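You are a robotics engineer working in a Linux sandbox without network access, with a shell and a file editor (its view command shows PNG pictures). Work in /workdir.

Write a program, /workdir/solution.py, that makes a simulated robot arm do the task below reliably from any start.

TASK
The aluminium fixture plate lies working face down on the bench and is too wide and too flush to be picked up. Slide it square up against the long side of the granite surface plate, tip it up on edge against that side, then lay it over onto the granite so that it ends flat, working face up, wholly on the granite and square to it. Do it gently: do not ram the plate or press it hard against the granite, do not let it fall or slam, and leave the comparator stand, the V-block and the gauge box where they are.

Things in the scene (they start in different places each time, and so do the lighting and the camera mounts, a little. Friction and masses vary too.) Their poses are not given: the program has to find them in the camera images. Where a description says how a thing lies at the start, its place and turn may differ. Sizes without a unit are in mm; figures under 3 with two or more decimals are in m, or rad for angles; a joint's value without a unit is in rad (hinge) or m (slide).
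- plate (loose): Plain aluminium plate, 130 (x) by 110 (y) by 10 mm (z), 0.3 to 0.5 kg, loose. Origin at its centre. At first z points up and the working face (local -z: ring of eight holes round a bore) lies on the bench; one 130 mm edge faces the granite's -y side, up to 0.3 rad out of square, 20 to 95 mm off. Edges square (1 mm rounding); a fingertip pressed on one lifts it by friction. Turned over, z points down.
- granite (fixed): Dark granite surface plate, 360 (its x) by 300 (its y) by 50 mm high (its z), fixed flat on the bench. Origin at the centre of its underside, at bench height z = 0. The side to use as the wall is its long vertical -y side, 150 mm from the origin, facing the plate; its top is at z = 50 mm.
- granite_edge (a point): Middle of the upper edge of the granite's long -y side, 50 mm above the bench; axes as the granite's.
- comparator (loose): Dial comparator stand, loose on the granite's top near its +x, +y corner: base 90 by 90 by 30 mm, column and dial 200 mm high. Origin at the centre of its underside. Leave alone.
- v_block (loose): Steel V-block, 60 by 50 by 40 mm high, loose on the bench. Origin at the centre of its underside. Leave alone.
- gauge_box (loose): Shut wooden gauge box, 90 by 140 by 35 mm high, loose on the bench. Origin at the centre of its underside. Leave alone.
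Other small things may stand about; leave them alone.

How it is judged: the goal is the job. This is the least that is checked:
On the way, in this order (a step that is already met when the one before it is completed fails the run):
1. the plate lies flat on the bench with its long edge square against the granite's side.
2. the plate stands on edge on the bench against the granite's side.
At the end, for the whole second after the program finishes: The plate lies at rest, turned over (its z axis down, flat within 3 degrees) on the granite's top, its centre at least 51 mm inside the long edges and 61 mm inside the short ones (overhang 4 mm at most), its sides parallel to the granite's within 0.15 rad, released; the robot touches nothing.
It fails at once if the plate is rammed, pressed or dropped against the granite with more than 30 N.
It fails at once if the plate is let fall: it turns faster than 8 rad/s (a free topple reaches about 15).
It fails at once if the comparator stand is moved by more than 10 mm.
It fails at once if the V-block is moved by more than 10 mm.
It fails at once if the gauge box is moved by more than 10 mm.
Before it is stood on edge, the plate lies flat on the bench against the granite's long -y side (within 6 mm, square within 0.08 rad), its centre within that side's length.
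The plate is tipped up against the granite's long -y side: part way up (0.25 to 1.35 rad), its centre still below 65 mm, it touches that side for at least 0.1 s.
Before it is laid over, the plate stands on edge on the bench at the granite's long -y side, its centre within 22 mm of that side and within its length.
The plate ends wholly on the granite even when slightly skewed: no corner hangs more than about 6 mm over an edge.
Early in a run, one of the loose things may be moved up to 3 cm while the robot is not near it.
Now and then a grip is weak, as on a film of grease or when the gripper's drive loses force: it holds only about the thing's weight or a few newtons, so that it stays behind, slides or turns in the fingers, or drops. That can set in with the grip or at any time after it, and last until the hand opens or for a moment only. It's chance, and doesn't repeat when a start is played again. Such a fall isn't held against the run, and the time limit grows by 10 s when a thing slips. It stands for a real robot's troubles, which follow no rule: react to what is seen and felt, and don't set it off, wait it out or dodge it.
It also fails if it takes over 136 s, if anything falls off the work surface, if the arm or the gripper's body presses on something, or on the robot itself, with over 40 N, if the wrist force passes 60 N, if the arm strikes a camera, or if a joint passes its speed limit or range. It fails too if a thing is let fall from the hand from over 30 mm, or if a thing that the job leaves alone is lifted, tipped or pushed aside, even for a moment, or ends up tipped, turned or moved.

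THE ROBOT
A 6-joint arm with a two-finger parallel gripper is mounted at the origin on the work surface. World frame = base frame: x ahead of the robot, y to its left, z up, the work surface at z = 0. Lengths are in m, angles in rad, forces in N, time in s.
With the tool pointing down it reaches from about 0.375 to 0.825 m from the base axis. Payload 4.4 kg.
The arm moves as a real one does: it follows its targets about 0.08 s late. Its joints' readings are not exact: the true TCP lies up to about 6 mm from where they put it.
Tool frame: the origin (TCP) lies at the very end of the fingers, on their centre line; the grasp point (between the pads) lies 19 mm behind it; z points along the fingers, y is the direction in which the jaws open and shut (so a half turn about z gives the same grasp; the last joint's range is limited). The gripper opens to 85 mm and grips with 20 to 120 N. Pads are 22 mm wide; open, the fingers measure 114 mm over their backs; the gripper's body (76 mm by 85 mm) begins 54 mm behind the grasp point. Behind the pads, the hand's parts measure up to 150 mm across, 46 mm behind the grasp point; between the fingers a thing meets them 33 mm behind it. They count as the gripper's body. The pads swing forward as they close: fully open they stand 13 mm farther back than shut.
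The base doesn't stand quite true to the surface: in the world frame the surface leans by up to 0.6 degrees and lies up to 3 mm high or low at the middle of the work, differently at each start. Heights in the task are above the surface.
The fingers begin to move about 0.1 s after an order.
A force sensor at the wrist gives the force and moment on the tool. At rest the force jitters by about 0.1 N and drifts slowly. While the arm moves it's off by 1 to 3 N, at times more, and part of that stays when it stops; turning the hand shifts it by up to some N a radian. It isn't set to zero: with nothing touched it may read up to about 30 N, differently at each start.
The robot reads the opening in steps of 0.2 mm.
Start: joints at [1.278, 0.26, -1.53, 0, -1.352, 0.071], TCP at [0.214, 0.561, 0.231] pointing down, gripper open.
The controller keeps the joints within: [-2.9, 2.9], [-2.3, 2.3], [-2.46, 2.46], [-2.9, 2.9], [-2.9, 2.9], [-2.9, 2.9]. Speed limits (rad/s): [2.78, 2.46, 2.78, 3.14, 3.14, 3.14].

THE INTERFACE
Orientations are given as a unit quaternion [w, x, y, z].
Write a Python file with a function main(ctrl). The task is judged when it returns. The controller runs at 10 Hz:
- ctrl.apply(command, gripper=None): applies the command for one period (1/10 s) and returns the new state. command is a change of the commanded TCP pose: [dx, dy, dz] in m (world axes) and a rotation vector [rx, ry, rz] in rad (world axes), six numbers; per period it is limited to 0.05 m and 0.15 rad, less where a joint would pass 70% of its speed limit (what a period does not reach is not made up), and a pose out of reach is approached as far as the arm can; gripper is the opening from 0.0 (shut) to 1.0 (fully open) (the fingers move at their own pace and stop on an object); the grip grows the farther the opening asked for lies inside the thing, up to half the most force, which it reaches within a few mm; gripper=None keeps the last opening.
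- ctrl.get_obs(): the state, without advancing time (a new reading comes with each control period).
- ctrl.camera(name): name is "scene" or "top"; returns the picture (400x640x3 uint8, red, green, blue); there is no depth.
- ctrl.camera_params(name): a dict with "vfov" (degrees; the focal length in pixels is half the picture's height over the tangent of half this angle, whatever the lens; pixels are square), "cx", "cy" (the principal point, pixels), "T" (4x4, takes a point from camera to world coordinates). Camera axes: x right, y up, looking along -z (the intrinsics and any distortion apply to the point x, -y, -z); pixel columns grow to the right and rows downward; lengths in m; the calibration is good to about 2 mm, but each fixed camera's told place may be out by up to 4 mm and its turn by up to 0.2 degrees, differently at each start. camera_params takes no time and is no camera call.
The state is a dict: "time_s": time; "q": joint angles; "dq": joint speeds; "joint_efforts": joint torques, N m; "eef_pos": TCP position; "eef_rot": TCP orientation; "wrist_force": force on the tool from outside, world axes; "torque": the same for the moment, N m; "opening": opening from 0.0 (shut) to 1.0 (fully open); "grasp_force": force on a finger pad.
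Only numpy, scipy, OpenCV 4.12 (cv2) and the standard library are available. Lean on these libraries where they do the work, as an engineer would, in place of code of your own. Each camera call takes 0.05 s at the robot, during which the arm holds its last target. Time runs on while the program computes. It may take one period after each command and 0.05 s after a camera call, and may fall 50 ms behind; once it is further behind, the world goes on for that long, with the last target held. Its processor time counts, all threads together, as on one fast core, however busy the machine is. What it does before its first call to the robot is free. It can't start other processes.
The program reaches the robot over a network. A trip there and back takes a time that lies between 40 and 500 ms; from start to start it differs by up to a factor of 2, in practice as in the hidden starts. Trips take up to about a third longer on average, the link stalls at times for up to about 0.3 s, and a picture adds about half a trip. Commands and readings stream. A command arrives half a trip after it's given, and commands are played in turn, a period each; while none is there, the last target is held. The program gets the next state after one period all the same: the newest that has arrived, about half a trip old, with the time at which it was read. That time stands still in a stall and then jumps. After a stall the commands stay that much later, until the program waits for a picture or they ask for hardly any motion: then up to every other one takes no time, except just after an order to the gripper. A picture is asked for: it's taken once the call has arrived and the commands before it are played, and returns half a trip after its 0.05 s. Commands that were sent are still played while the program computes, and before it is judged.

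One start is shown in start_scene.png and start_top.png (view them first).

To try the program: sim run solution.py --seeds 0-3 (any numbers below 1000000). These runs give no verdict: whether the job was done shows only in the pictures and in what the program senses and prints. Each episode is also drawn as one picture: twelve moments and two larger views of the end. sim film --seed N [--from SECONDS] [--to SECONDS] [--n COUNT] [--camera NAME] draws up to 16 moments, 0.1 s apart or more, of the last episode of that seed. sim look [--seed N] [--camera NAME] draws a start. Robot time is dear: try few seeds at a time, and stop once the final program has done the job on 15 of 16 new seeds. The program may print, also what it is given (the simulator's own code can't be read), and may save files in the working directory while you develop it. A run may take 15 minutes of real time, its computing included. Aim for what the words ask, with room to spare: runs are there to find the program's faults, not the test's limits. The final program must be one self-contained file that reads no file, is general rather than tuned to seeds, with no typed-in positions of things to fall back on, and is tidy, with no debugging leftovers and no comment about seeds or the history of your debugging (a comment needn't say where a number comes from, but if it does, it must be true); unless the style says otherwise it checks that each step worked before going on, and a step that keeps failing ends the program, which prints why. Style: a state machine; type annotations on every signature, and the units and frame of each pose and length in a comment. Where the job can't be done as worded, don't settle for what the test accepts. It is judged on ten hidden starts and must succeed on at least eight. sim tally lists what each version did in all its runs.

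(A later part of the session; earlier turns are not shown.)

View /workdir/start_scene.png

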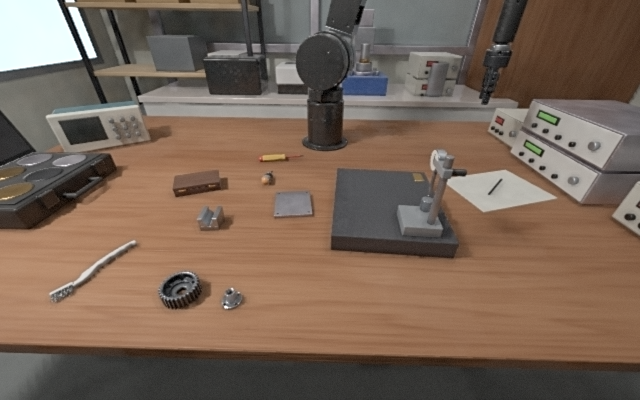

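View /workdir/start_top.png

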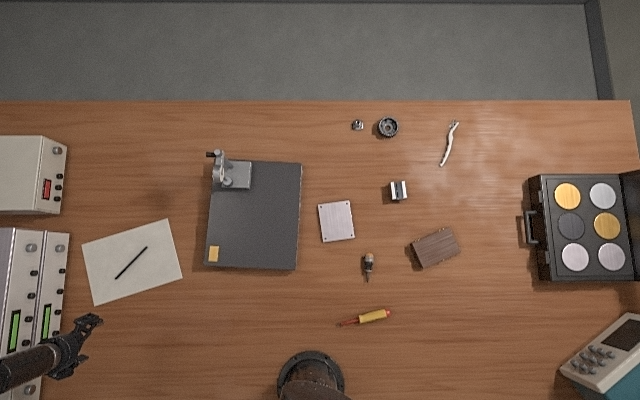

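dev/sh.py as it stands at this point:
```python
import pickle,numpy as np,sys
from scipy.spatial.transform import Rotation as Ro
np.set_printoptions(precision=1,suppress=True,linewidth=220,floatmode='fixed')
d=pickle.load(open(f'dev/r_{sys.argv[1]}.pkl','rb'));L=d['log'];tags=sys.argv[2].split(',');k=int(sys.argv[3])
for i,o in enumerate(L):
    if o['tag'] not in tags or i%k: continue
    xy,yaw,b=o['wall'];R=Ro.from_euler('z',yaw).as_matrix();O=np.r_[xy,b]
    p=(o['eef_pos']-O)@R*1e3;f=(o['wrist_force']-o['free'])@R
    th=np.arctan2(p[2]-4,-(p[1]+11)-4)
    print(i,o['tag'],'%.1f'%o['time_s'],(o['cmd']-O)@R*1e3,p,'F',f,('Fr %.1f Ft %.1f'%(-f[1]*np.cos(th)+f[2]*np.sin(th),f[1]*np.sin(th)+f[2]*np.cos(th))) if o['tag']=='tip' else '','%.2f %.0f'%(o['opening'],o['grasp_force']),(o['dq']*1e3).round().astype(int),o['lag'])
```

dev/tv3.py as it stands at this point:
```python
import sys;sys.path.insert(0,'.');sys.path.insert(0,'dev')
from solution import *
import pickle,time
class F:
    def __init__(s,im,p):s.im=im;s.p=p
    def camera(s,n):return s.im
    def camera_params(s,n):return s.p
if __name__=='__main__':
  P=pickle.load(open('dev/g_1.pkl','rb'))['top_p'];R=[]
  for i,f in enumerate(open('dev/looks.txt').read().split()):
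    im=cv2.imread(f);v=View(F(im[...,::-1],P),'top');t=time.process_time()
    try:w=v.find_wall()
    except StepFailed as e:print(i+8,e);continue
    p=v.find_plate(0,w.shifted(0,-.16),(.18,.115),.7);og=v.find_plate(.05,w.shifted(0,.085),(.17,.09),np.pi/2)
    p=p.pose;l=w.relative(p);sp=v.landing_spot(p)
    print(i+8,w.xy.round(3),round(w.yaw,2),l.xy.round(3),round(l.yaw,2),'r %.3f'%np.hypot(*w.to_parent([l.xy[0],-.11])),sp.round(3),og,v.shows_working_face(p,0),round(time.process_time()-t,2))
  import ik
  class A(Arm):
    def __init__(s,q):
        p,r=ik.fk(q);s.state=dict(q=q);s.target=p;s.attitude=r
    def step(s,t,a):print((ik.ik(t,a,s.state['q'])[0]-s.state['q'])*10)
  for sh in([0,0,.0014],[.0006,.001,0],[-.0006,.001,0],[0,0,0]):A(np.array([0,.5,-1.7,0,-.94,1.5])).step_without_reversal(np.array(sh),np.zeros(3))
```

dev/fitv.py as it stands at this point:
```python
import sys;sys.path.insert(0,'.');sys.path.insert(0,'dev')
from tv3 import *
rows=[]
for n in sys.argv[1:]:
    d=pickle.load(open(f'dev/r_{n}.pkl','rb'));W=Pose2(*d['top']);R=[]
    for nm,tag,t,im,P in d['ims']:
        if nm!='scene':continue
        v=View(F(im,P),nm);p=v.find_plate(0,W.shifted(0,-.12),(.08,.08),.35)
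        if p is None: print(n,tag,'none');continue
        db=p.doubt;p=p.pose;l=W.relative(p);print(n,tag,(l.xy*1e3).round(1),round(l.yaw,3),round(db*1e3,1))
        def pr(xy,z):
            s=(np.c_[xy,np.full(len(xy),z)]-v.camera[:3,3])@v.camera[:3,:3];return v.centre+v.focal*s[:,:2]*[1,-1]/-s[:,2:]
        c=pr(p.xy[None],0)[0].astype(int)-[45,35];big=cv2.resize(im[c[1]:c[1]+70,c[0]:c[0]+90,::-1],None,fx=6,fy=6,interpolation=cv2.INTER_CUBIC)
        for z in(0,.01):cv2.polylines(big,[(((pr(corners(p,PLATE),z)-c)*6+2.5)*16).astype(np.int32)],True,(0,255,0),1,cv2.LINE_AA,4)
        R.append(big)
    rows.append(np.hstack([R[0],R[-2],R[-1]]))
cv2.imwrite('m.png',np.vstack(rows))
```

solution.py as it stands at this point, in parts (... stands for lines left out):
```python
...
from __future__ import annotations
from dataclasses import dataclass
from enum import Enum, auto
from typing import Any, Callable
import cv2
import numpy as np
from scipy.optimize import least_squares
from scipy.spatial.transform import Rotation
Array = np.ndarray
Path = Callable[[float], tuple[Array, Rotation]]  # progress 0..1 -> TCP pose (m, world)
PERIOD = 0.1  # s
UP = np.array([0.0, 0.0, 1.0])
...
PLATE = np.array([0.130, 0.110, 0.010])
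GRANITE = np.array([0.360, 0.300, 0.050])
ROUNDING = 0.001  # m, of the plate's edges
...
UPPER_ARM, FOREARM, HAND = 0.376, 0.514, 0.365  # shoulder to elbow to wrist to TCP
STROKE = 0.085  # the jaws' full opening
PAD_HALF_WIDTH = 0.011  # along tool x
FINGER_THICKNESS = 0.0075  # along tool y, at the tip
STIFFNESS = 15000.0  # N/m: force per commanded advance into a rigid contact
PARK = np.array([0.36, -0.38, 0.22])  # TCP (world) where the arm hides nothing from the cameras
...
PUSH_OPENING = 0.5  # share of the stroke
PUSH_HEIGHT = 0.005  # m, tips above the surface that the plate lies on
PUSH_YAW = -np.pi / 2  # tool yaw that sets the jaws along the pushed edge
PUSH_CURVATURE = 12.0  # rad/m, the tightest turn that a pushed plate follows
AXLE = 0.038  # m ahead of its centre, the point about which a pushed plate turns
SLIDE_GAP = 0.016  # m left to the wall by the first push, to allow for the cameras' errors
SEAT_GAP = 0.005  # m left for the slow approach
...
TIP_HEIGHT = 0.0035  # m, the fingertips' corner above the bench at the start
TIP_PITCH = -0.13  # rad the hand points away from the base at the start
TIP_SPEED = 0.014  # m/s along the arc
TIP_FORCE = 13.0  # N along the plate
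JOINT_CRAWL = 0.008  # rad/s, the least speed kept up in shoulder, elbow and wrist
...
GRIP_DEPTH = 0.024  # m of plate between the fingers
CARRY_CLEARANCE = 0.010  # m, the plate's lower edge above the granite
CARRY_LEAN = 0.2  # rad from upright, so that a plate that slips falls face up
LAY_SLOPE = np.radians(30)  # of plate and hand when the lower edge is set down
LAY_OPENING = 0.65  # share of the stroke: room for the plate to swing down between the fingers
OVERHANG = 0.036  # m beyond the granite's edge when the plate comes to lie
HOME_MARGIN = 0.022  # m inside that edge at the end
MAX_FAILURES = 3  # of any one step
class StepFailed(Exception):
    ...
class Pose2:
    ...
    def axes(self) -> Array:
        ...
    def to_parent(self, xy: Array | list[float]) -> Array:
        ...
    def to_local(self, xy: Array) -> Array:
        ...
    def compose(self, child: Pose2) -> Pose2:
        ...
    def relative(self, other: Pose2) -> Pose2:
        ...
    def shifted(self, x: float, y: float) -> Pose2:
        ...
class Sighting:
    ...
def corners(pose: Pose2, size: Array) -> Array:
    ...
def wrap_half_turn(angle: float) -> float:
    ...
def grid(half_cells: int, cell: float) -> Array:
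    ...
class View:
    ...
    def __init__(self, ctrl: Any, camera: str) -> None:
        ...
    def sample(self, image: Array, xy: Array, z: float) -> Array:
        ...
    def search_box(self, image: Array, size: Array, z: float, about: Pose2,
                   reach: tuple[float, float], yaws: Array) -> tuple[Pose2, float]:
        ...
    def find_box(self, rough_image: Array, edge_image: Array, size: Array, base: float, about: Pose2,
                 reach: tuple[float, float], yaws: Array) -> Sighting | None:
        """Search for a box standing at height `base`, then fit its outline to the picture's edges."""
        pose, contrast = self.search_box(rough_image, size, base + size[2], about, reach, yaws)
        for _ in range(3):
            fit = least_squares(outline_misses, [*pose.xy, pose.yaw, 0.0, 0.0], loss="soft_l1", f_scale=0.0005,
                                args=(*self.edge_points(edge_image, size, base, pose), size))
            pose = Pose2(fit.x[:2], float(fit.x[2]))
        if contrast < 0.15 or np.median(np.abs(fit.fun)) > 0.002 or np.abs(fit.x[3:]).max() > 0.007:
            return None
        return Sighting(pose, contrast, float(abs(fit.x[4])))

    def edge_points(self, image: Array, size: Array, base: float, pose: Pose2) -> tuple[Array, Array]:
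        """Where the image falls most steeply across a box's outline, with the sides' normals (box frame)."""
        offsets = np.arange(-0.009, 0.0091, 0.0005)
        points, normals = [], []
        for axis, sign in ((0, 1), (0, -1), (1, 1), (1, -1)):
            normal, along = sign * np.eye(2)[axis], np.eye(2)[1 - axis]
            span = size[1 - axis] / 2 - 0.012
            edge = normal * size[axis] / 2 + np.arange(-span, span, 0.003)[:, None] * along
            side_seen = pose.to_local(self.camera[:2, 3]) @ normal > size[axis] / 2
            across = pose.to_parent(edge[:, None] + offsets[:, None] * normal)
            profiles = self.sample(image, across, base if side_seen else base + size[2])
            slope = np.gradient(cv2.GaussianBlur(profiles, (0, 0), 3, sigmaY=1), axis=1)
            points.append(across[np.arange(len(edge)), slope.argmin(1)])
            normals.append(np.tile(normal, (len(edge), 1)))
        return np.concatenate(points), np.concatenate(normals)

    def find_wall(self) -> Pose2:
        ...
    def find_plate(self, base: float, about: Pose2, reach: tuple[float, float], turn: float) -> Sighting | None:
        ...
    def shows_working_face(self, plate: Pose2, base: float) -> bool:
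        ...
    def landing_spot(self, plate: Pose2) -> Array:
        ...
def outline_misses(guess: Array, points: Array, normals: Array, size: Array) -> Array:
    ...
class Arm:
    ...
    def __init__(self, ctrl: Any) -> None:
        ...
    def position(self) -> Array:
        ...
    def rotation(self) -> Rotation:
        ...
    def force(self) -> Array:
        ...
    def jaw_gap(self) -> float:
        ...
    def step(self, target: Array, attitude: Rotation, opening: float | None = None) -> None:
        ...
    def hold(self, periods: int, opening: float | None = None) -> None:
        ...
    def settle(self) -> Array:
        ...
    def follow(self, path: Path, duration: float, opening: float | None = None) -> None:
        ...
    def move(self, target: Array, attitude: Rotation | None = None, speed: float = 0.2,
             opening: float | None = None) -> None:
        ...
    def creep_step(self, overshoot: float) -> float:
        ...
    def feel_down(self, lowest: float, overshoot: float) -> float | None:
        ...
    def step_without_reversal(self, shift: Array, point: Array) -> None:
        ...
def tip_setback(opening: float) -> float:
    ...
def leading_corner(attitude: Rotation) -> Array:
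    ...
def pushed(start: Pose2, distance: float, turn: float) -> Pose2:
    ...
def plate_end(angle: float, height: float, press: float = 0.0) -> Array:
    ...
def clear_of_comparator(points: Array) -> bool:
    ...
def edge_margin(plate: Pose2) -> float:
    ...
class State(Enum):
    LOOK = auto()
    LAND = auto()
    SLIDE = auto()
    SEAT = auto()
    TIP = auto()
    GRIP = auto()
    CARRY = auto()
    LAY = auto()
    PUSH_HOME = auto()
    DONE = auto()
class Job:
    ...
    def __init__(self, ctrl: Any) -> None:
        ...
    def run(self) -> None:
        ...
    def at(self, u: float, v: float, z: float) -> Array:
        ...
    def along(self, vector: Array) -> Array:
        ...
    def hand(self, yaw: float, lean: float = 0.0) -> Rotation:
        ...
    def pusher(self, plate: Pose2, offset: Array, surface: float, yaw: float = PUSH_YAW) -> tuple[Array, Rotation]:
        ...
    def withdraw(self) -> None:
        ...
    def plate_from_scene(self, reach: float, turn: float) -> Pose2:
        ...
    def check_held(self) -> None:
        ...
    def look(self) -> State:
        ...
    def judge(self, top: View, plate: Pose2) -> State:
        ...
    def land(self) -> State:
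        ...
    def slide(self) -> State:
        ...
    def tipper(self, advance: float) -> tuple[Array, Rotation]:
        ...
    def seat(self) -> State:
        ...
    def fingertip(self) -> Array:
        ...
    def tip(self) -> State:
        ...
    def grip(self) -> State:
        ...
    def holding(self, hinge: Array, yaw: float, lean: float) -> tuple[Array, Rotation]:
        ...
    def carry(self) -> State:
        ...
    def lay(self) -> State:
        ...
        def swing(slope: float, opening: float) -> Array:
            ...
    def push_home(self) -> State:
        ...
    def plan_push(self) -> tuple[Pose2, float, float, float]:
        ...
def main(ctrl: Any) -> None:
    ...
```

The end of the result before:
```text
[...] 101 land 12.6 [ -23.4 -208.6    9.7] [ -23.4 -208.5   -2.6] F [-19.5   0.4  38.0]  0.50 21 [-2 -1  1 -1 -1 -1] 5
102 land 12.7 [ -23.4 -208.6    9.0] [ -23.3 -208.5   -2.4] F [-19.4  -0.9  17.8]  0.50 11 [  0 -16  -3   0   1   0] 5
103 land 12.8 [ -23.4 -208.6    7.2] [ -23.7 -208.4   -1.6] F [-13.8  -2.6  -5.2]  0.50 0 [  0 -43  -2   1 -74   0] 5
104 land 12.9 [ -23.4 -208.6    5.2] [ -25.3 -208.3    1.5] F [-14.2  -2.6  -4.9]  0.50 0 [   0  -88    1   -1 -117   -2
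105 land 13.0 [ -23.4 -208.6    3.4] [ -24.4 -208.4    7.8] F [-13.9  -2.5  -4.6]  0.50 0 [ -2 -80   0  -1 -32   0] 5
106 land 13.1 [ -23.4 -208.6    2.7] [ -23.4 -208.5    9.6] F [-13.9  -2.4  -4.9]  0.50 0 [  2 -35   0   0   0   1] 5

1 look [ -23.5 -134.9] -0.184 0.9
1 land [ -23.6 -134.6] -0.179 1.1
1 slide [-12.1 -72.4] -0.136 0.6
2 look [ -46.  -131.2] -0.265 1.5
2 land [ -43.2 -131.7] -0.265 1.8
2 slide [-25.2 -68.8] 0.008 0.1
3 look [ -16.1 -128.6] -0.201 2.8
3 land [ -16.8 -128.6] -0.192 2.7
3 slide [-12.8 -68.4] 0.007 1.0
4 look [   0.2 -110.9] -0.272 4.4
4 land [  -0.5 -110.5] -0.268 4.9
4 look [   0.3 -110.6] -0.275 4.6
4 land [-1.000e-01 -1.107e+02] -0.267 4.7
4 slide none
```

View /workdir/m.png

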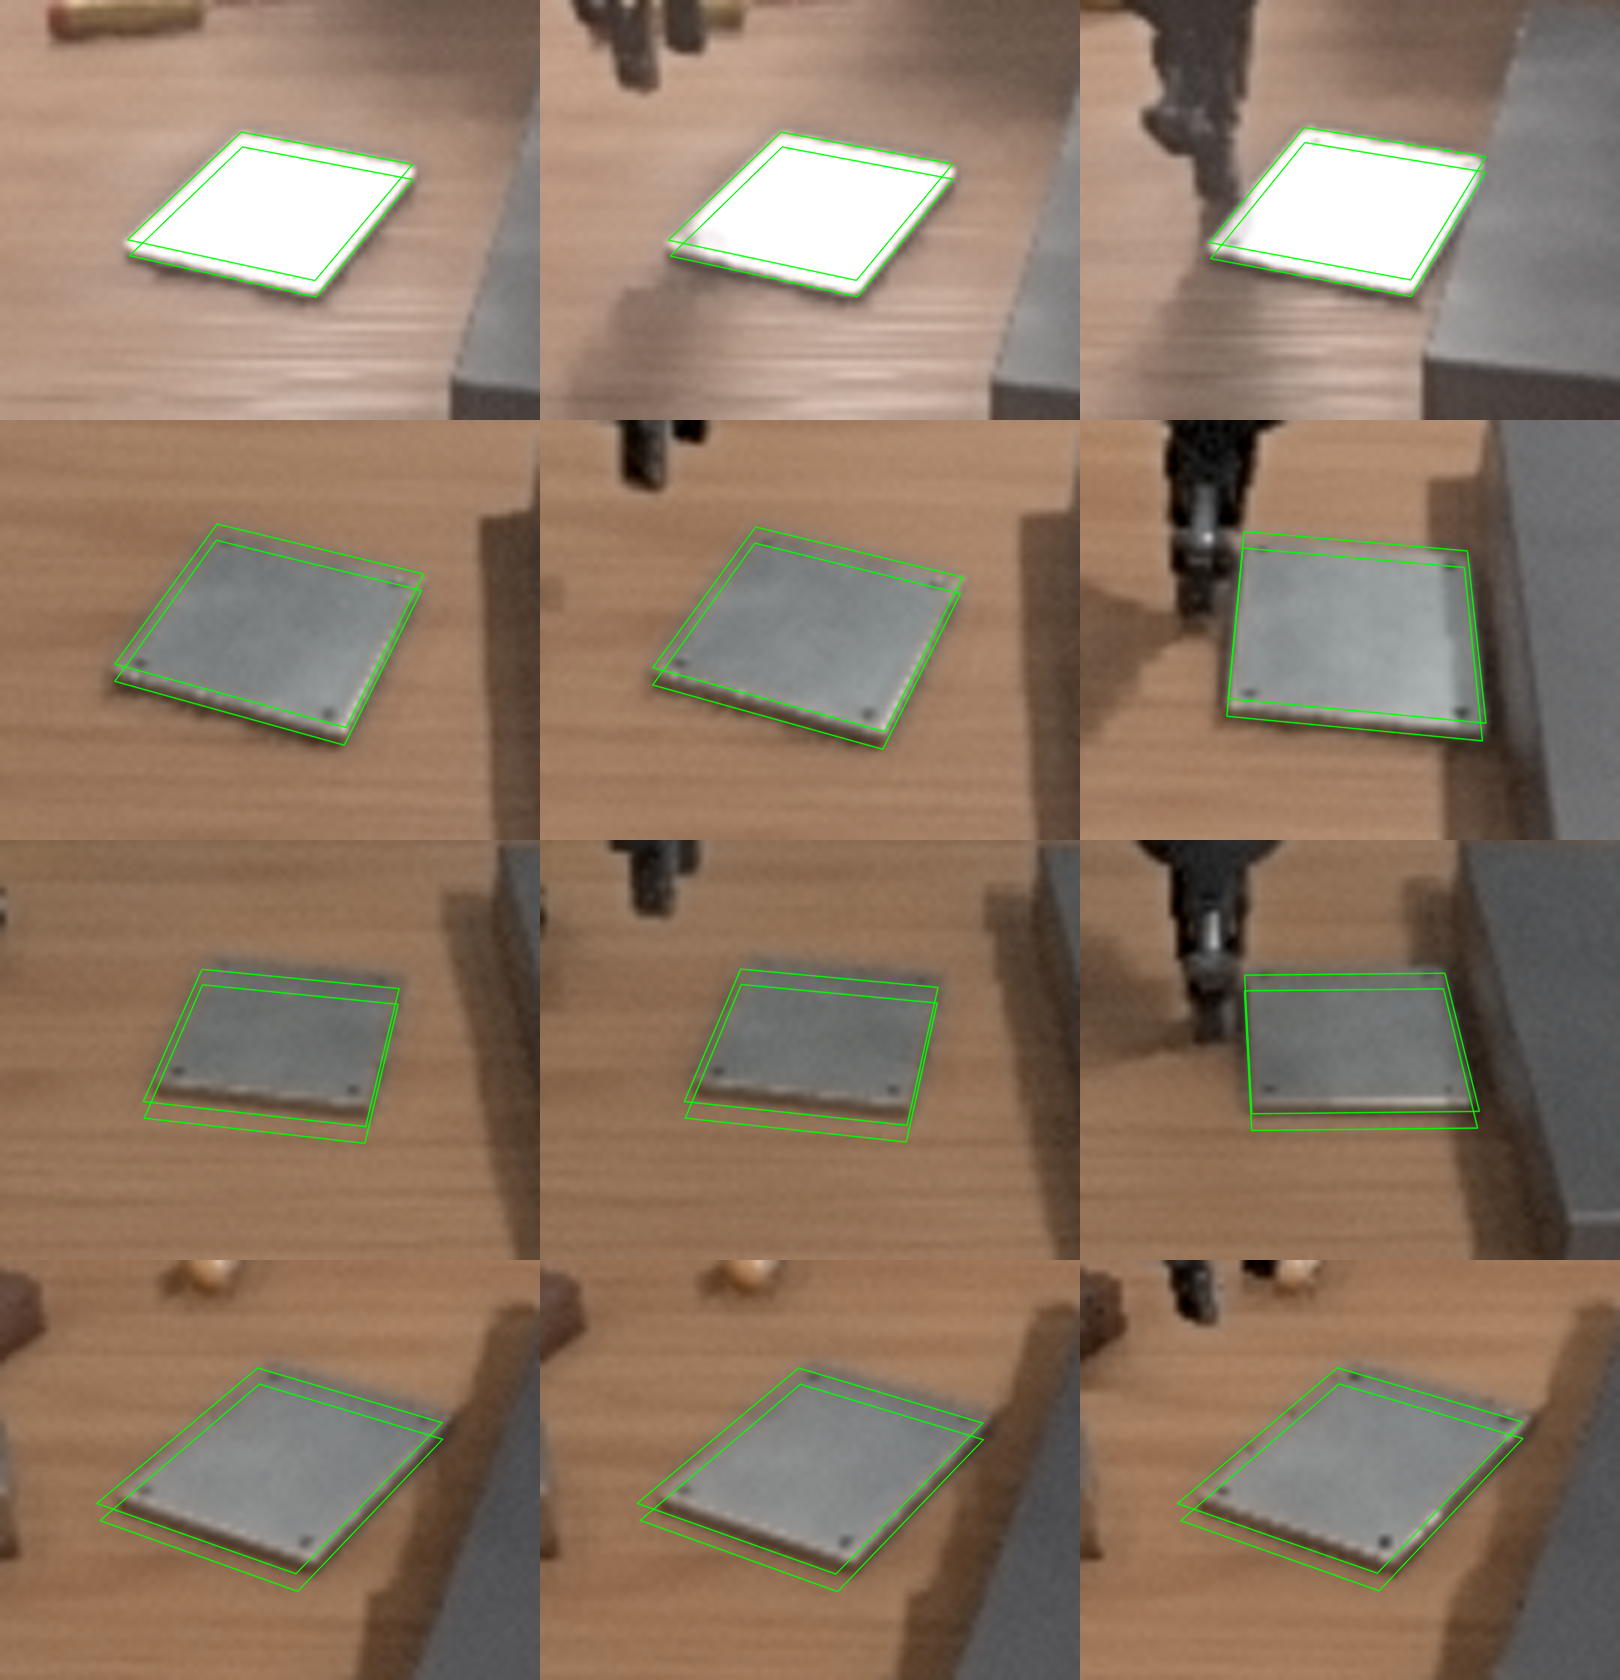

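```bash
cd /workdir; python3 dev/sh.py 3 land 1 | tail -n 24 | cut -c1-120|head -16; python3 dev/sh.py 1 slide 2 | cut -c1-100; cat > dev/gap.py <<'E'
import sys;sys.path.insert(0,'.');sys.path.insert(0,'dev')
from tv3 import *
import solution,inspect,textwrap
orig=View.edge_points
src=textwrap.dedent(inspect.getsource(orig)).replace("base if side_seen else","base if side_seen and size[2]>.02 else");ns=dict(vars(solution));exec(src,ns)
for n in sys.argv[1:]:
    d=pickle.load(open(f'dev/r_{n}.pkl','rb'));W=Pose2(*d['top']);L=d['log'];nv=W.axes()[:,1]
    sl=[o for o in L if o['tag']=='slide'];se=[o for o in L if o['tag']=='seat'];tp=[o for o in L if o['tag']=='tip']
    vend=max(o['eef_pos'][:2]@nv for o in sl+se[:2]);gap=(tp[0]['wall'][0]@nv-.121-vend)*1e3
    I=d['ims'];k=[i for i,a in enumerate(I) if a[1]=='slide'][0];V=lambda i:View(F(I[i][3],I[i][4]),'')
    s=f"{n} spot{sl[0]['spot']*1e3} truegap {gap:.1f} "
    for f in(orig,ns['edge_points']):
        View.edge_points=f
        t=V(k-2).find_plate(0,W.shifted(0,-.12),(.08,.08),.35);a=V(k-3).find_plate(0,t.pose,(.03,.02),0)
        dis=a.pose.xy-t.pose.xy;Ws=Pose2(W.xy+dis,W.yaw)
        b=V(k).find_plate(0,Ws.compose(Pose2(*sl[-1]['plate'])),(.02,.02),.14)
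        if b is None:s+='| none';continue
        p=Ws.relative(b.pose);s+=f"| dis {W.to_local(Ws.xy).round(4)*1e3} gaperr {gap+p.xy[1]*1e3+55:+.1f} doubt {t.doubt*1e3:.1f} {a.doubt*1e3:.1f} {b.doubt*1e3:.1f} yaw {W.relative(t.pose).yaw:.2f}>{p.yaw:.3f} "
    print(s)
E
python3 dev/gap.py 0 1 2 3 4
```

```text
135 land 16.6 [ -56.0 -204.7   -5.6] [ -55.6 -204.7   -3.8] F [ 5.8 -1.1  0.3]  0.50 0 [1 6 1 0 7 1] 6
136 land 16.7 [ -56.0 -204.7   -5.8] [ -55.6 -204.7   -4.1] F [ 5.8 -1.2  0.3]  0.50 0 [ 0  6 -2  0  5  0] 6
137 land 16.8 [ -56.0 -204.7   -6.1] [ -55.6 -204.7   -4.2] F [ 5.6 -1.2  0.3]  0.50 0 [ 0  2  1 -1 -1 -1] 6
138 land 16.9 [ -56.0 -204.7   -6.3] [ -55.6 -204.7   -4.2] F [ 5.8 -1.1  0.1]  0.50 0 [1 2 0 1 1 0] 6
139 land 17.0 [ -56.0 -204.7   -6.6] [ -55.6 -204.7   -4.2] F [ 5.8 -1.2  0.2]  0.50 0 [1 2 0 2 0 0] 6
140 land 17.1 [ -56.0 -204.7   -6.8] [ -55.0 -204.8   -4.4] F [ 6.2 -1.1  0.3]  0.50 0 [ 0 10  0  1 19 -1] 6
141 land 17.2 [ -56.0 -204.7   -7.1] [ -55.3 -204.7   -5.0] F [ 6.2 -1.2  0.3]  0.50 0 [ 1 13  0 -1  4 -2] 6
142 land 17.3 [ -56.0 -204.7   -7.3] [ -55.5 -204.7   -5.5] F [ 6.2 -0.9  0.2]  0.50 0 [ 0  9  1  2  3 -1] 6
143 land 17.4 [ -56.0 -204.7   -7.6] [ -55.5 -204.7   -5.8] F [ 6.0 -1.0  0.4]  0.50 0 [ 0  2  0 -1  6 -1] 6
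144 land 17.5 [ -56.0 -204.7   -7.8] [ -55.5 -204.7   -5.9] F [ 5.9 -1.1  0.3]  0.50 0 [ 1  0  1  1  3 -1] 6
145 land 17.6 [ -56.0 -204.7   -8.0] [ -55.4 -204.7   -5.9] F [ 5.9 -1.0  0.4]  0.50 0 [-1  1  0  0  5  1] 6
146 land 17.7 [ -56.0 -204.7   -8.3] [ -55.3 -204.7   -5.9] F [ 6.1 -1.1  0.3]  0.50 0 [-1 -2  1  0  5  1] 6
147 land 17.8 [ -56.0 -204.7   -8.5] [ -55.1 -204.7   -5.9] F [ 6.2 -0.9  0.4]  0.50 0 [-1  4  0  0  6  0] 6
148 land 17.9 [ -56.0 -204.7   -8.8] [ -55.0 -204.8   -6.2] F [ 4.0  1.8 26.0]  0.50 13 [  8   6   2 -12   4   0] 6
149 land 18.0 [ -56.0 -204.7   -3.4] [ -55.0 -204.8   -2.3] F [ 2.5  0.7 29.3]  0.50 14 [ 1 -2  0 -1  0  1] 6
150 land 18.1 [ -56.0 -204.7    0.2] [ -54.9 -204.8   -2.4] F [ 0.6  0.8 33.5]  0.50 17 [ 0  3 -2  0  0 -1] 6
108 slide 13.3 [ -22.7 -205.0    2.7] [ -23.7 -208.4    9.3] F [-14.3  -2.1  -4.2]  0.50 0 [ 0 36 -1
110 slide 13.5 [ -21.4 -198.4    2.7] [ -24.9 -208.3    3.2] F [-14.0  -2.5  -5.3]  0.50 0 [10 47  2
112 slide 13.8 [ -20.7 -194.8    2.7] [ -24.5 -204.8    1.9] F [-14.1  -3.1  -5.0]  0.50 0 [65  0 -2
114 slide 13.9 [ -19.9 -193.3    2.7] [ -23.4 -199.3    1.9] F [-14.1  -2.5  -5.1]  0.50 0 [78 -2 -2
116 slide 14.1 [ -17.6 -189.2    2.7] [ -21.5 -194.3    2.5] F [-14.6  -3.5  -6.0]  0.50 1 [18  1 13
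118 slide 14.3 [ -14.3 -183.0    2.7] [ -20.4 -193.7    3.0] F [-14.9  -3.1  -6.0]  0.50 0 [16  0  6
120 slide 14.4 [ -10.5 -175.4    2.7] [ -18.7 -191.9    3.8] F [-14.2  -3.9  -5.6]  0.50 0 [ 45   2 
122 slide 14.8 [  -6.6 -167.1    2.7] [ -12.4 -183.0    4.8] F [-15.0  -6.2   4.8]  0.50 5 [ 75  49 
124 slide 14.9 [  -3.0 -158.6    2.7] [  -8.1 -175.9    4.4] F [-16.7  -8.2  13.8]  0.50 9 [ 85  35 
126 slide 15.2 [   0.2 -150.7    2.7] [  -3.6 -167.1    4.5] F [-15.8  -7.4  10.9]  0.50 8 [ 90  34 
128 slide 15.3 [   2.6 -144.2    2.7] [  -0.1 -160.0    4.4] F [-15.3  -7.4  11.1]  0.50 7 [ 87  34 
130 slide 15.5 [   4.2 -139.7    2.7] [   4.1 -150.8    4.4] F [-15.5  -7.9  11.0]  0.50 7 [ 77  27 
132 slide 15.7 [   4.8 -138.1    2.7] [   6.8 -144.5    4.4] F [-15.4  -7.6  10.8]  0.50 7 [ 61  24 
134 slide 15.9 [   2.1 -142.3    3.3] [   8.3 -139.7    4.4] F [-14.7  -7.2   9.6]  0.50 7 [ 38  14 
136 slide 16.1 [  -1.9 -148.8    4.3] [   9.1 -137.5    4.3] F [-14.9  -7.2  10.1]  0.50 7 [12  4  7
0 spot[  0. -80.] truegap 11.0 | dis [ 1.4 -6.4] gaperr +2.2 doubt 0.8 0.7 0.7 yaw -0.05>0.006 | dis [ 7.8 -7. ] gaperr +2.6 doubt 0.5 0.7 0.4 yaw -0.05>0.009 
1 spot[  0. -80.] truegap 15.1 | dis [-15.4  -4.9] gaperr +2.6 doubt 0.3 0.9 0.6 yaw -0.19>-0.137 | dis [-8.1 -2.8] gaperr +1.9 doubt 0.3 2.4 1.7 yaw -0.19>-0.135 
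2 spot[  0. -80.] truegap 10.7 | dis [-3.2 -0.2] gaperr -2.8 doubt 0.5 1.5 0.1 yaw -0.27>0.008 | dis [ 3.7 -0.5] gaperr -2.5 doubt 0.3 0.1 0.1 yaw -0.27>0.008 
3 spot[  0. -80.] truegap 15.9 | dis [23.6 -2.2] gaperr +4.8 doubt 0.2 2.8 1.0 yaw -0.21>0.006 | dis [13.1  0.7] gaperr +1.5 doubt 0.2 1.9 0.7 yaw -0.21>-0.001 
4 spot[  0. -80.] truegap 11.9 | dis [-2.4  0.6] gaperr +1.8 doubt 0.1 4.6 3.4 yaw -0.26>-0.009 | dis [3.7 3. ] gaperr +0.8 doubt 0.1 1.3 1.8 yaw -0.26>-0.005
```

```bash
cd /workdir; for n in 1 2 3; do python3 dev/sh.py $n tip 1 | head -26 | cut -c1-140; echo; done
```

```text
232 tip 26.2 [  -4.0 -120.6    4.1] [  -3.9 -121.0    4.6] F [ 0.5 -3.7  5.0] Fr 3.7 Ft 5.0 0.00 3 [ 1 -8 -9  1 10 -1] 5
233 tip 26.3 [  -4.1 -120.6    4.4] [  -3.9 -120.9    4.6] F [ 0.3 -5.1  4.8] Fr 5.1 Ft 4.8 0.00 4 [  1  -7 -12   0  12   1] 5
234 tip 26.5 [  -4.1 -120.6    4.8] [  -3.9 -120.9    4.6] F [ 0.4 -7.2  5.1] Fr 7.2 Ft 5.1 0.00 5 [ 3 -7 -9 -1 11  0] 5
235 tip 26.6 [  -4.1 -120.6    5.4] [  -3.9 -120.8    4.6] F [ 0.8 -8.7  5.2] Fr 8.7 Ft 5.1 0.00 6 [  0  -8 -10   0  11   1] 5
236 tip 26.6 [  -4.1 -120.5    6.1] [  -3.9 -120.8    4.6] F [ 0.6 -9.4  5.1] Fr 9.4 Ft 5.1 0.00 6 [ 0 -8 -9  0 11  1] 5
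237 tip 26.7 [  -4.1 -120.5    6.9] [  -3.9 -120.8    4.7] F [ 1.2 -9.0  3.1] Fr 9.0 Ft 3.1 0.00 6 [  0 -13 -11  -1   9   0] 5
238 tip 26.8 [  -4.1 -120.5    8.0] [  -4.0 -120.8    4.8] F [ 1.7 -8.5  0.2] Fr 8.5 Ft 0.2 0.00 6 [ -1 -17 -13   0  11   0] 5
239 tip 27.0 [  -4.1 -120.4    9.1] [  -4.2 -120.8    5.3] F [ 1.5 -7.6 -0.1] Fr 7.6 Ft -0.2 0.00 5 [  2 -24 -15   1   9  -1] 5
240 tip 27.1 [  -4.1 -120.4   10.4] [  -4.2 -120.8    5.9] F [ 1.4 -7.2 -0.2] Fr 7.2 Ft -0.3 0.00 5 [ -2 -28 -20   0   7  -1] 5
241 tip 27.2 [  -4.1 -120.3   11.7] [  -4.2 -120.8    6.5] F [ 1.1 -6.7 -0.2] Fr 6.7 Ft -0.3 0.00 5 [ -1 -34 -21   0   8   0] 5
242 tip 27.3 [  -4.1 -120.2   13.1] [  -4.2 -120.8    7.3] F [ 1.0 -6.4  0.2] Fr 6.4 Ft -0.0 0.00 5 [  1 -42 -23  -1   8  20] 5
243 tip 27.4 [  -4.1 -120.1   14.4] [  -4.3 -120.8    8.6] F [ 0.8 -5.3 -0.0] Fr 5.3 Ft -0.3 0.00 4 [  0 -46 -28   1   6   0] 5
244 tip 27.5 [  -4.1 -119.9   15.7] [  -4.3 -120.8    9.9] F [ 0.6 -4.2 -0.1] Fr 4.2 Ft -0.4 0.00 3 [  2 -50 -27   3   7   1] 5
245 tip 27.6 [  -4.1 -119.7   17.0] [  -4.3 -120.8   11.0] F [ 0.1 -3.4  0.0] Fr 3.3 Ft -0.2 0.00 3 [  5 -51 -31   1   7  -1] 5
246 tip 27.7 [  -4.1 -119.5   18.4] [  -4.3 -120.5   12.4] F [ 0.4 -7.9  0.4] Fr 7.9 Ft -0.2 0.00 5 [  5 -53 -28   0   9   0] 5
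247 tip 27.8 [  -4.1 -119.4   19.7] [  -4.3 -120.4   14.1] F [ 0.5 -7.9  0.4] Fr 8.0 Ft -0.3 0.00 5 [  1 -53 -29   1  10   6] 5
248 tip 27.9 [  -4.1 -119.2   21.0] [  -4.3 -120.3   15.0] F [ 0.6 -7.9  0.8] Fr 8.0 Ft -0.0 0.00 5 [  1 -53 -29   0   7  -1] 5
249 tip 28.0 [  -4.1 -119.0   22.3] [  -4.3 -120.2   16.3] F [ 0.4 -8.5  0.9] Fr 8.5 Ft -0.1 0.00 6 [  4 -51 -29  -1   8   1] 5
250 tip 28.1 [  -4.1 -118.8   23.6] [  -4.3 -120.0   17.6] F [ 0.2 -8.8  0.8] Fr 8.9 Ft -0.3 0.00 6 [  5 -52 -29   0   8   0] 5
251 tip 28.2 [  -4.1 -118.6   24.9] [  -4.2 -119.8   19.1] F [ 0.1 -9.1  1.2] Fr 9.2 Ft -0.1 0.00 6 [  5 -52 -30   1   8  -1] 5
252 tip 28.2 [  -4.1 -118.3   26.2] [  -4.2 -119.7   19.9] F [ 0.4 -8.5  1.3] Fr 8.6 Ft -0.0 0.00 6 [  3 -51 -27   3   9   6] 5
253 tip 28.3 [  -4.1 -118.0   27.5] [  -4.2 -119.6   21.0] F [ 0.6 -8.5  1.3] Fr 8.6 Ft -0.1 0.00 5 [  4 -49 -27   0   8   0] 5
254 tip 28.5 [  -4.1 -117.8   28.8] [  -4.2 -119.3   23.0] F [ 0.3 -7.7  1.6] Fr 7.8 Ft 0.2 0.00 5 [  3 -51 -28   1   9  -1] 5
255 tip 28.6 [  -4.1 -117.4   30.1] [  -4.2 -119.0   24.6] F [ 0.3 -7.5  1.6] Fr 7.6 Ft 0.1 0.00 5 [  4 -51 -27  -1   9  23] 5
256 tip 28.7 [  -4.1 -117.1   31.5] [  -4.2 -118.7   25.8] F [ 0.2 -8.1  1.9] Fr 8.3 Ft 0.2 0.00 5 [  5 -50 -27   0   8   1] 5
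257 tip 28.8 [  -4.1 -116.8   32.8] [  -4.2 -118.5   27.1] F [ 0.3 -7.7  1.7] Fr 7.8 Ft -0.0 0.00 5 [  6 -51 -29   1   9   2] 5

220 tip 25.9 [ -29.3 -120.9    4.6] [ -29.3 -121.0    5.1] F [ 1.0 -4.8  0.1] Fr 4.8 Ft 0.1 0.00 3 [  1  -6 -11  -1  11  21] 6
221 tip 26.0 [ -29.3 -120.9    4.9] [ -29.3 -120.9    5.1] F [ 1.2 -5.6  0.4] Fr 5.6 Ft 0.4 0.00 3 [  1 -10 -11  -2  11   1] 6
222 tip 26.1 [ -29.3 -120.9    5.3] [ -29.3 -120.9    5.1] F [ 1.2 -6.6  0.6] Fr 6.6 Ft 0.5 0.00 4 [ -1  -7 -11   0  11   1] 6
223 tip 26.2 [ -29.3 -121.0    5.9] [ -29.3 -120.9    5.1] F [ 1.5 -7.9  0.7] Fr 7.9 Ft 0.6 0.00 4 [ -1  -9 -10   1  11   0] 6
224 tip 26.3 [ -29.3 -120.9    6.6] [ -29.3 -120.9    5.1] F [ 1.7 -8.4  0.4] Fr 8.4 Ft 0.4 0.00 5 [ 0 -8 -9  0 10 -2] 6
225 tip 26.4 [ -29.3 -120.8    7.5] [ -29.3 -120.9    5.1] F [ 1.9 -8.4 -1.0] Fr 8.3 Ft -1.1 0.00 4 [ 0 -9 -9  1 11 -1] 6
226 tip 26.5 [ -29.3 -120.8    8.5] [ -29.3 -120.9    5.3] F [ 2.1 -7.8 -1.3] Fr 7.8 Ft -1.4 0.00 4 [  0 -13 -12   0   9   0] 6
227 tip 26.6 [ -29.3 -120.8    9.7] [ -29.4 -120.9    5.6] F [ 2.1 -7.6 -1.5] Fr 7.6 Ft -1.6 0.00 4 [  0 -16 -14  -1   8   1] 6
228 tip 26.7 [ -29.3 -120.7   11.0] [ -29.4 -120.9    6.1] F [ 1.9 -7.4 -1.4] Fr 7.3 Ft -1.6 0.00 4 [  1 -22 -16   1   9  -1] 6
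229 tip 26.8 [ -29.3 -120.7   12.3] [ -29.4 -120.9    6.7] F [ 1.2 -7.2 -1.3] Fr 7.2 Ft -1.5 0.00 4 [ -2 -23 -18  -1   7   0] 6
230 tip 26.9 [ -29.3 -120.6   13.6] [ -29.4 -120.9    7.6] F [ 1.4 -7.0 -1.1] Fr 6.9 Ft -1.3 0.00 4 [  0 -27 -18   0   9  19] 6
231 tip 27.0 [ -29.3 -120.5   15.0] [ -29.4 -120.9    8.9] F [ 1.7 -6.6 -1.4] Fr 6.5 Ft -1.7 0.00 4 [  0 -32 -23   0   8   1] 6
232 tip 27.1 [ -29.3 -120.3   16.3] [ -29.4 -120.9    9.5] F [ 1.6 -6.4 -1.3] Fr 6.4 Ft -1.7 0.00 3 [ -1 -36 -25   0  10  -1] 6
233 tip 27.2 [ -29.3 -120.2   17.6] [ -29.4 -120.9   10.8] F [ 1.0 -5.1 -1.0] Fr 5.1 Ft -1.4 0.00 3 [ -1 -40 -25   0   7   0] 6
234 tip 27.3 [ -29.3 -120.0   19.0] [ -29.4 -120.8   12.0] F [ 0.6 -3.6 -1.3] Fr 3.5 Ft -1.6 0.00 2 [  0 -43 -23  -1   4   0] 6
235 tip 27.4 [ -29.3 -119.7   20.3] [ -29.4 -120.6   13.4] F [ 1.0 -8.9 -1.1] Fr 8.7 Ft -1.9 -0.00 5 [  7 -36 -23   0   5   0] 6
236 tip 27.4 [ -29.3 -119.6   21.6] [ -29.4 -120.5   14.3] F [  1.5 -10.0  -0.8] Fr 9.9 Ft -1.7 -0.00 5 [ -1 -38 -23   2   7   0] 6
237 tip 27.4 [ -29.3 -119.5   22.9] [ -29.4 -120.5   14.3] F [  1.5 -10.0  -0.8] Fr 9.9 Ft -1.7 -0.00 5 [ -1 -38 -23   2   7   0] 6
238 tip 27.7 [ -29.3 -119.3   24.2] [ -29.4 -120.3   17.4] F [  1.4 -10.2  -0.2] Fr 10.1 Ft -1.5 -0.00 5 [  4 -38 -23   0   6  -1] 6
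239 tip 27.8 [ -29.3 -119.1   25.5] [ -29.4 -120.1   18.8] F [  1.0 -10.3  -0.6] Fr 10.1 Ft -2.1 -0.00 5 [  0 -41 -24  -1   5   1] 6
240 tip 27.9 [ -29.3 -118.8   26.9] [ -29.4 -119.9   20.3] F [  0.8 -10.2  -0.2] Fr 10.1 Ft -1.8 -0.00 6 [  2 -22 -14   0   5   5] 6
241 tip 28.0 [ -29.3 -118.6   28.1] [ -29.4 -119.8   21.2] F [  1.3 -10.9   0.2] Fr 10.8 Ft -1.5 -0.00 6 [  3 -34 -25   0  11   0] 6
242 tip 28.1 [ -29.3 -118.3   29.4] [ -29.5 -119.7   22.1] F [  1.7 -10.0  -0.1] Fr 9.8 Ft -1.8 -0.00 5 [  4 -39 -24   0   9   1] 6
243 tip 28.2 [ -29.3 -118.0   30.7] [ -29.4 -119.5   23.6] F [ 1.1 -8.9  0.0] Fr 8.8 Ft -1.6 -0.00 5 [  3 -42 -23   1   6  19] 6
244 tip 28.3 [ -29.3 -117.6   32.0] [ -29.4 -119.3   25.1] F [ 1.0 -8.9 -0.1] Fr 8.7 Ft -1.9 -0.00 5 [  6 -40 -22   1   8   1] 6
245 tip 28.4 [ -29.3 -117.3   33.3] [ -29.4 -119.2   25.7] F [ 0.8 -8.8  0.1] Fr 8.7 Ft -1.7 -0.00 5 [  4 -39 -24  -1   6   2] 6

321 tip 36.0 [ -43.8 -120.5    3.8] [ -43.7 -120.8    4.3] F [ 1.6 -5.7  2.4] Fr 5.7 Ft 2.4 0.00 3 [ -1  -8 -11   0  12  -1] 6
322 tip 36.1 [ -43.8 -120.6    4.1] [ -43.7 -120.8    4.3] F [ 1.9 -5.6  2.7] Fr 5.6 Ft 2.7 0.00 3 [ 1 -9 -7  0  9  1] 6
323 tip 36.2 [ -43.8 -120.6    4.5] [ -43.7 -120.8    4.3] F [ 1.7 -5.6  2.4] Fr 5.6 Ft 2.4 0.00 3 [-1 -7 -9 -1 11  0] 6
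324 tip 36.3 [ -43.8 -120.6    5.1] [ -43.7 -120.8    4.3] F [ 1.4 -5.6  2.6] Fr 5.6 Ft 2.6 0.00 3 [ 0 -7 -9 -1 10  0] 6
325 tip 36.4 [ -43.8 -120.5    5.8] [ -43.7 -120.8    4.3] F [ 1.7 -5.5  2.7] Fr 5.5 Ft 2.7 0.00 3 [  0  -9 -10   0  11   1] 6
326 tip 36.4 [ -43.8 -120.4    6.7] [ -43.7 -120.7    4.3] F [  1.6 -10.5   2.5] Fr 10.5 Ft 2.5 0.00 6 [  4  -8 -11   0  12   1] 6
327 tip 36.6 [ -43.8 -120.4    7.7] [ -43.7 -120.6    4.4] F [  2.6 -12.7  -0.7] Fr 12.7 Ft -0.7 0.00 7 [  1 -12 -12   1  10   2] 6
328 tip 36.7 [ -43.8 -120.5    8.8] [ -43.7 -120.6    4.5] F [  3.4 -12.4  -1.8] Fr 12.4 Ft -1.8 0.00 7 [  1 -16 -14   1  11  -1] 6
329 tip 36.8 [ -43.8 -120.5   10.1] [ -43.8 -120.6    4.8] F [  3.4 -12.4  -2.1] Fr 12.3 Ft -2.2 0.00 7 [  2 -23 -16   2   9   0] 6
330 tip 36.9 [ -43.8 -120.5   11.5] [ -43.8 -120.6    5.4] F [  3.2 -12.1  -2.1] Fr 12.1 Ft -2.3 0.00 6 [ -2 -29 -20   1   8  -1] 6
331 tip 37.0 [ -43.8 -120.5   12.8] [ -43.8 -120.6    6.1] F [  3.3 -11.9  -2.2] Fr 11.8 Ft -2.5 0.00 6 [  1 -33 -19   0   7  -1] 6
332 tip 37.0 [ -43.8 -120.4   14.2] [ -43.8 -120.6    6.1] F [  3.3 -11.9  -2.2] Fr 11.8 Ft -2.5 0.00 6 [  1 -33 -19   0   7  -1] 6
333 tip 37.2 [ -43.8 -120.3   15.6] [ -43.8 -120.6    8.3] F [  3.1 -10.4  -1.9] Fr 10.3 Ft -2.3 0.00 6 [  0 -44 -26   1   8   0] 6
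334 tip 37.3 [ -43.8 -120.1   17.0] [ -43.9 -120.6    9.5] F [ 2.8 -9.2 -1.9] Fr 9.1 Ft -2.4 0.00 5 [ -1 -49 -29   0  10   0] 6
335 tip 37.4 [ -43.8 -119.9   18.3] [ -43.9 -120.6   10.7] F [ 2.5 -7.9 -1.5] Fr 7.8 Ft -2.0 0.00 4 [ -1 -39 -20   1   2  -1] 6
336 tip 37.5 [ -43.8 -119.7   19.7] [ -43.8 -120.6   11.4] F [ 2.2 -6.8 -1.5] Fr 6.7 Ft -2.0 0.00 4 [  0 -39 -23   1   9   1] 6
337 tip 37.6 [ -43.8 -119.5   21.1] [ -44.0 -120.6   12.9] F [ 2.0 -4.1 -1.9] Fr 3.9 Ft -2.2 0.00 3 [  0 -51 -32   3   9  -1] 6
338 tip 37.7 [ -43.8 -119.3   22.4] [ -44.0 -120.4   14.3] F [ 2.3 -7.7 -1.6] Fr 7.5 Ft -2.4 0.00 4 [  8 -57 -29  -1   7  -2] 6
339 tip 37.8 [ -43.8 -119.1   23.8] [ -44.0 -120.2   15.9] F [ 1.6 -8.4 -1.1] Fr 8.2 Ft -2.0 0.00 5 [  2 -54 -28   0   6  -1] 6
340 tip 37.9 [ -43.8 -118.9   25.1] [ -44.0 -120.1   17.2] F [ 1.4 -8.3 -1.4] Fr 8.1 Ft -2.4 0.00 5 [  4 -54 -29   0   5   8] 6
341 tip 37.9 [ -43.8 -118.6   26.5] [ -44.0 -120.1   17.2] F [ 1.4 -8.3 -1.4] Fr 8.1 Ft -2.4 0.00 5 [  4 -54 -29   0   5   8] 6
342 tip 38.0 [ -43.8 -118.4   27.8] [ -44.0 -119.9   18.6] F [ 1.5 -9.0 -0.9] Fr 8.8 Ft -2.1 0.00 5 [  3 -52 -28  -1   6   1] 6
343 tip 38.2 [ -43.8 -118.1   29.2] [ -44.0 -119.5   21.4] F [  1.4 -10.1  -0.9] Fr 9.8 Ft -2.5 0.00 5 [  3 -54 -29   0   9   0] 6
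344 tip 38.3 [ -43.8 -117.8   30.5] [ -44.0 -119.3   22.7] F [  1.1 -10.8  -0.4] Fr 10.6 Ft -2.3 0.00 6 [  4 -53 -29   0   8   6] 6
345 tip 38.4 [ -43.8 -117.5   31.8] [ -44.0 -119.1   24.0] F [ 1.1 -9.9 -0.8] Fr 9.6 Ft -2.6 0.00 5 [  3 -52 -29  -2   4   0] 6
346 tip 38.5 [ -43.8 -117.1   33.2] [ -44.0 -118.8   25.5] F [ 1.1 -9.5 -0.3] Fr 9.2 Ft -2.3 0.00 5 [  3 -53 -30   0   8   0] 6

Traceback (most recent call last):
  File "/workdir/dev/sh.py", line 10, in <module>
    print(i,o['tag'],'%.1f'%o['time_s'],(o['cmd']-O)@R*1e3,p,'F',f,('Fr %.1f Ft %.1f'%(-f[1]*np.cos(th)+f[2]*np.sin(th),f[1]*np.sin(th)+f[2]*np.cos(th))) if o['tag']=='tip' else '','%.2f %.0f'%(o['opening'],o['grasp_force']),(o['dq']*1e3).round().astype(int),o['lag'])
    ~~~~~^^^^^^^^^^^^^^^^^^^^^^^^^^^^^^^^^^^^^^^^^^^^^^^^^^^^^^^^^^^^^^^^^^^^^^^^^^^^^^^^^^^^^^^^^^^^^^^^^^^^^^^^^^^^^^^^^^^^^^^^^^^^^^^^^^^^^^^^^^^^^^^^^^^^^^^^^^^^^^^^^^^^^^^^^^^^^^^^^^^^^^^^^^^^^^^^^^^^^^^^^^^^^^^^^^^^^^^^^^^^^^^^^^^^^^^^^^^^^^^^^^^^^^^^^^^^^^^^^^^
BrokenPipeError: [Errno 32] Broken pipe
Traceback (most recent call last):
  File "/workdir/dev/sh.py", line 10, in <module>
    print(i,o['tag'],'%.1f'%o['time_s'],(o['cmd']-O)@R*1e3,p,'F',f,('Fr %.1f Ft %.1f'%(-f[1]*np.cos(th)+f[2]*np.sin(th),f[1]*np.sin(th)+f[2]*np.cos(th))) if o['tag']=='tip' else '','%.2f %.0f'%(o['opening'],o['grasp_force']),(o['dq']*1e3).round().astype(int),o['lag'])
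    ~~~~~^^^^^^^^^^^^^^^^^^^^^^^^^^^^^^^^^^^^^^^^^^^^^^^^^^^^^^^^^^^^^^^^^^^^^^^^^^^^^^^^^^^^^^^^^^^^^^^^^^^^^^^^^^^^^^^^^^^^^^^^^^^^^^^^^^^^^^^^^^^^^^^^^^^^^^^^^^^^^^^^^^^^^^^^^^^^^^^^^^^^^^^^^^^^^^^^^^^^^^^^^^^^^^^^^^^^^^^^^^^^^^^^^^^^^^^^^^^^^^^^^^^^^^^^^^^^^^^^^^^
BrokenPipeError: [Errno 32] Broken pipe
Traceback (most recent call last):
  File "/workdir/dev/sh.py", line 10, in <module>
    print(i,o['tag'],'%.1f'%o['time_s'],(o['cmd']-O)@R*1e3,p,'F',f,('Fr %.1f Ft %.1f'%(-f[1]*np.cos(th)+f[2]*np.sin(th),f[1]*np.sin(th)+f[2]*np.cos(th))) if o['tag']=='tip' else '','%.2f %.0f'%(o['opening'],o['grasp_force']),(o['dq']*1e3).round().astype(int),o['lag'])
    ~~~~~^^^^^^^^^^^^^^^^^^^^^^^^^^^^^^^^^^^^^^^^^^^^^^^^^^^^^^^^^^^^^^^^^^^^^^^^^^^^^^^^^^^^^^^^^^^^^^^^^^^^^^^^^^^^^^^^^^^^^^^^^^^^^^^^^^^^^^^^^^^^^^^^^^^^^^^^^^^^^^^^^^^^^^^^^^^^^^^^^^^^^^^^^^^^^^^^^^^^^^^^^^^^^^^^^^^^^^^^^^^^^^^^^^^^^^^^^^^^^^^^^^^^^^^^^^^^^^^^^^^
BrokenPipeError: [Errno 32] Broken pipe
```

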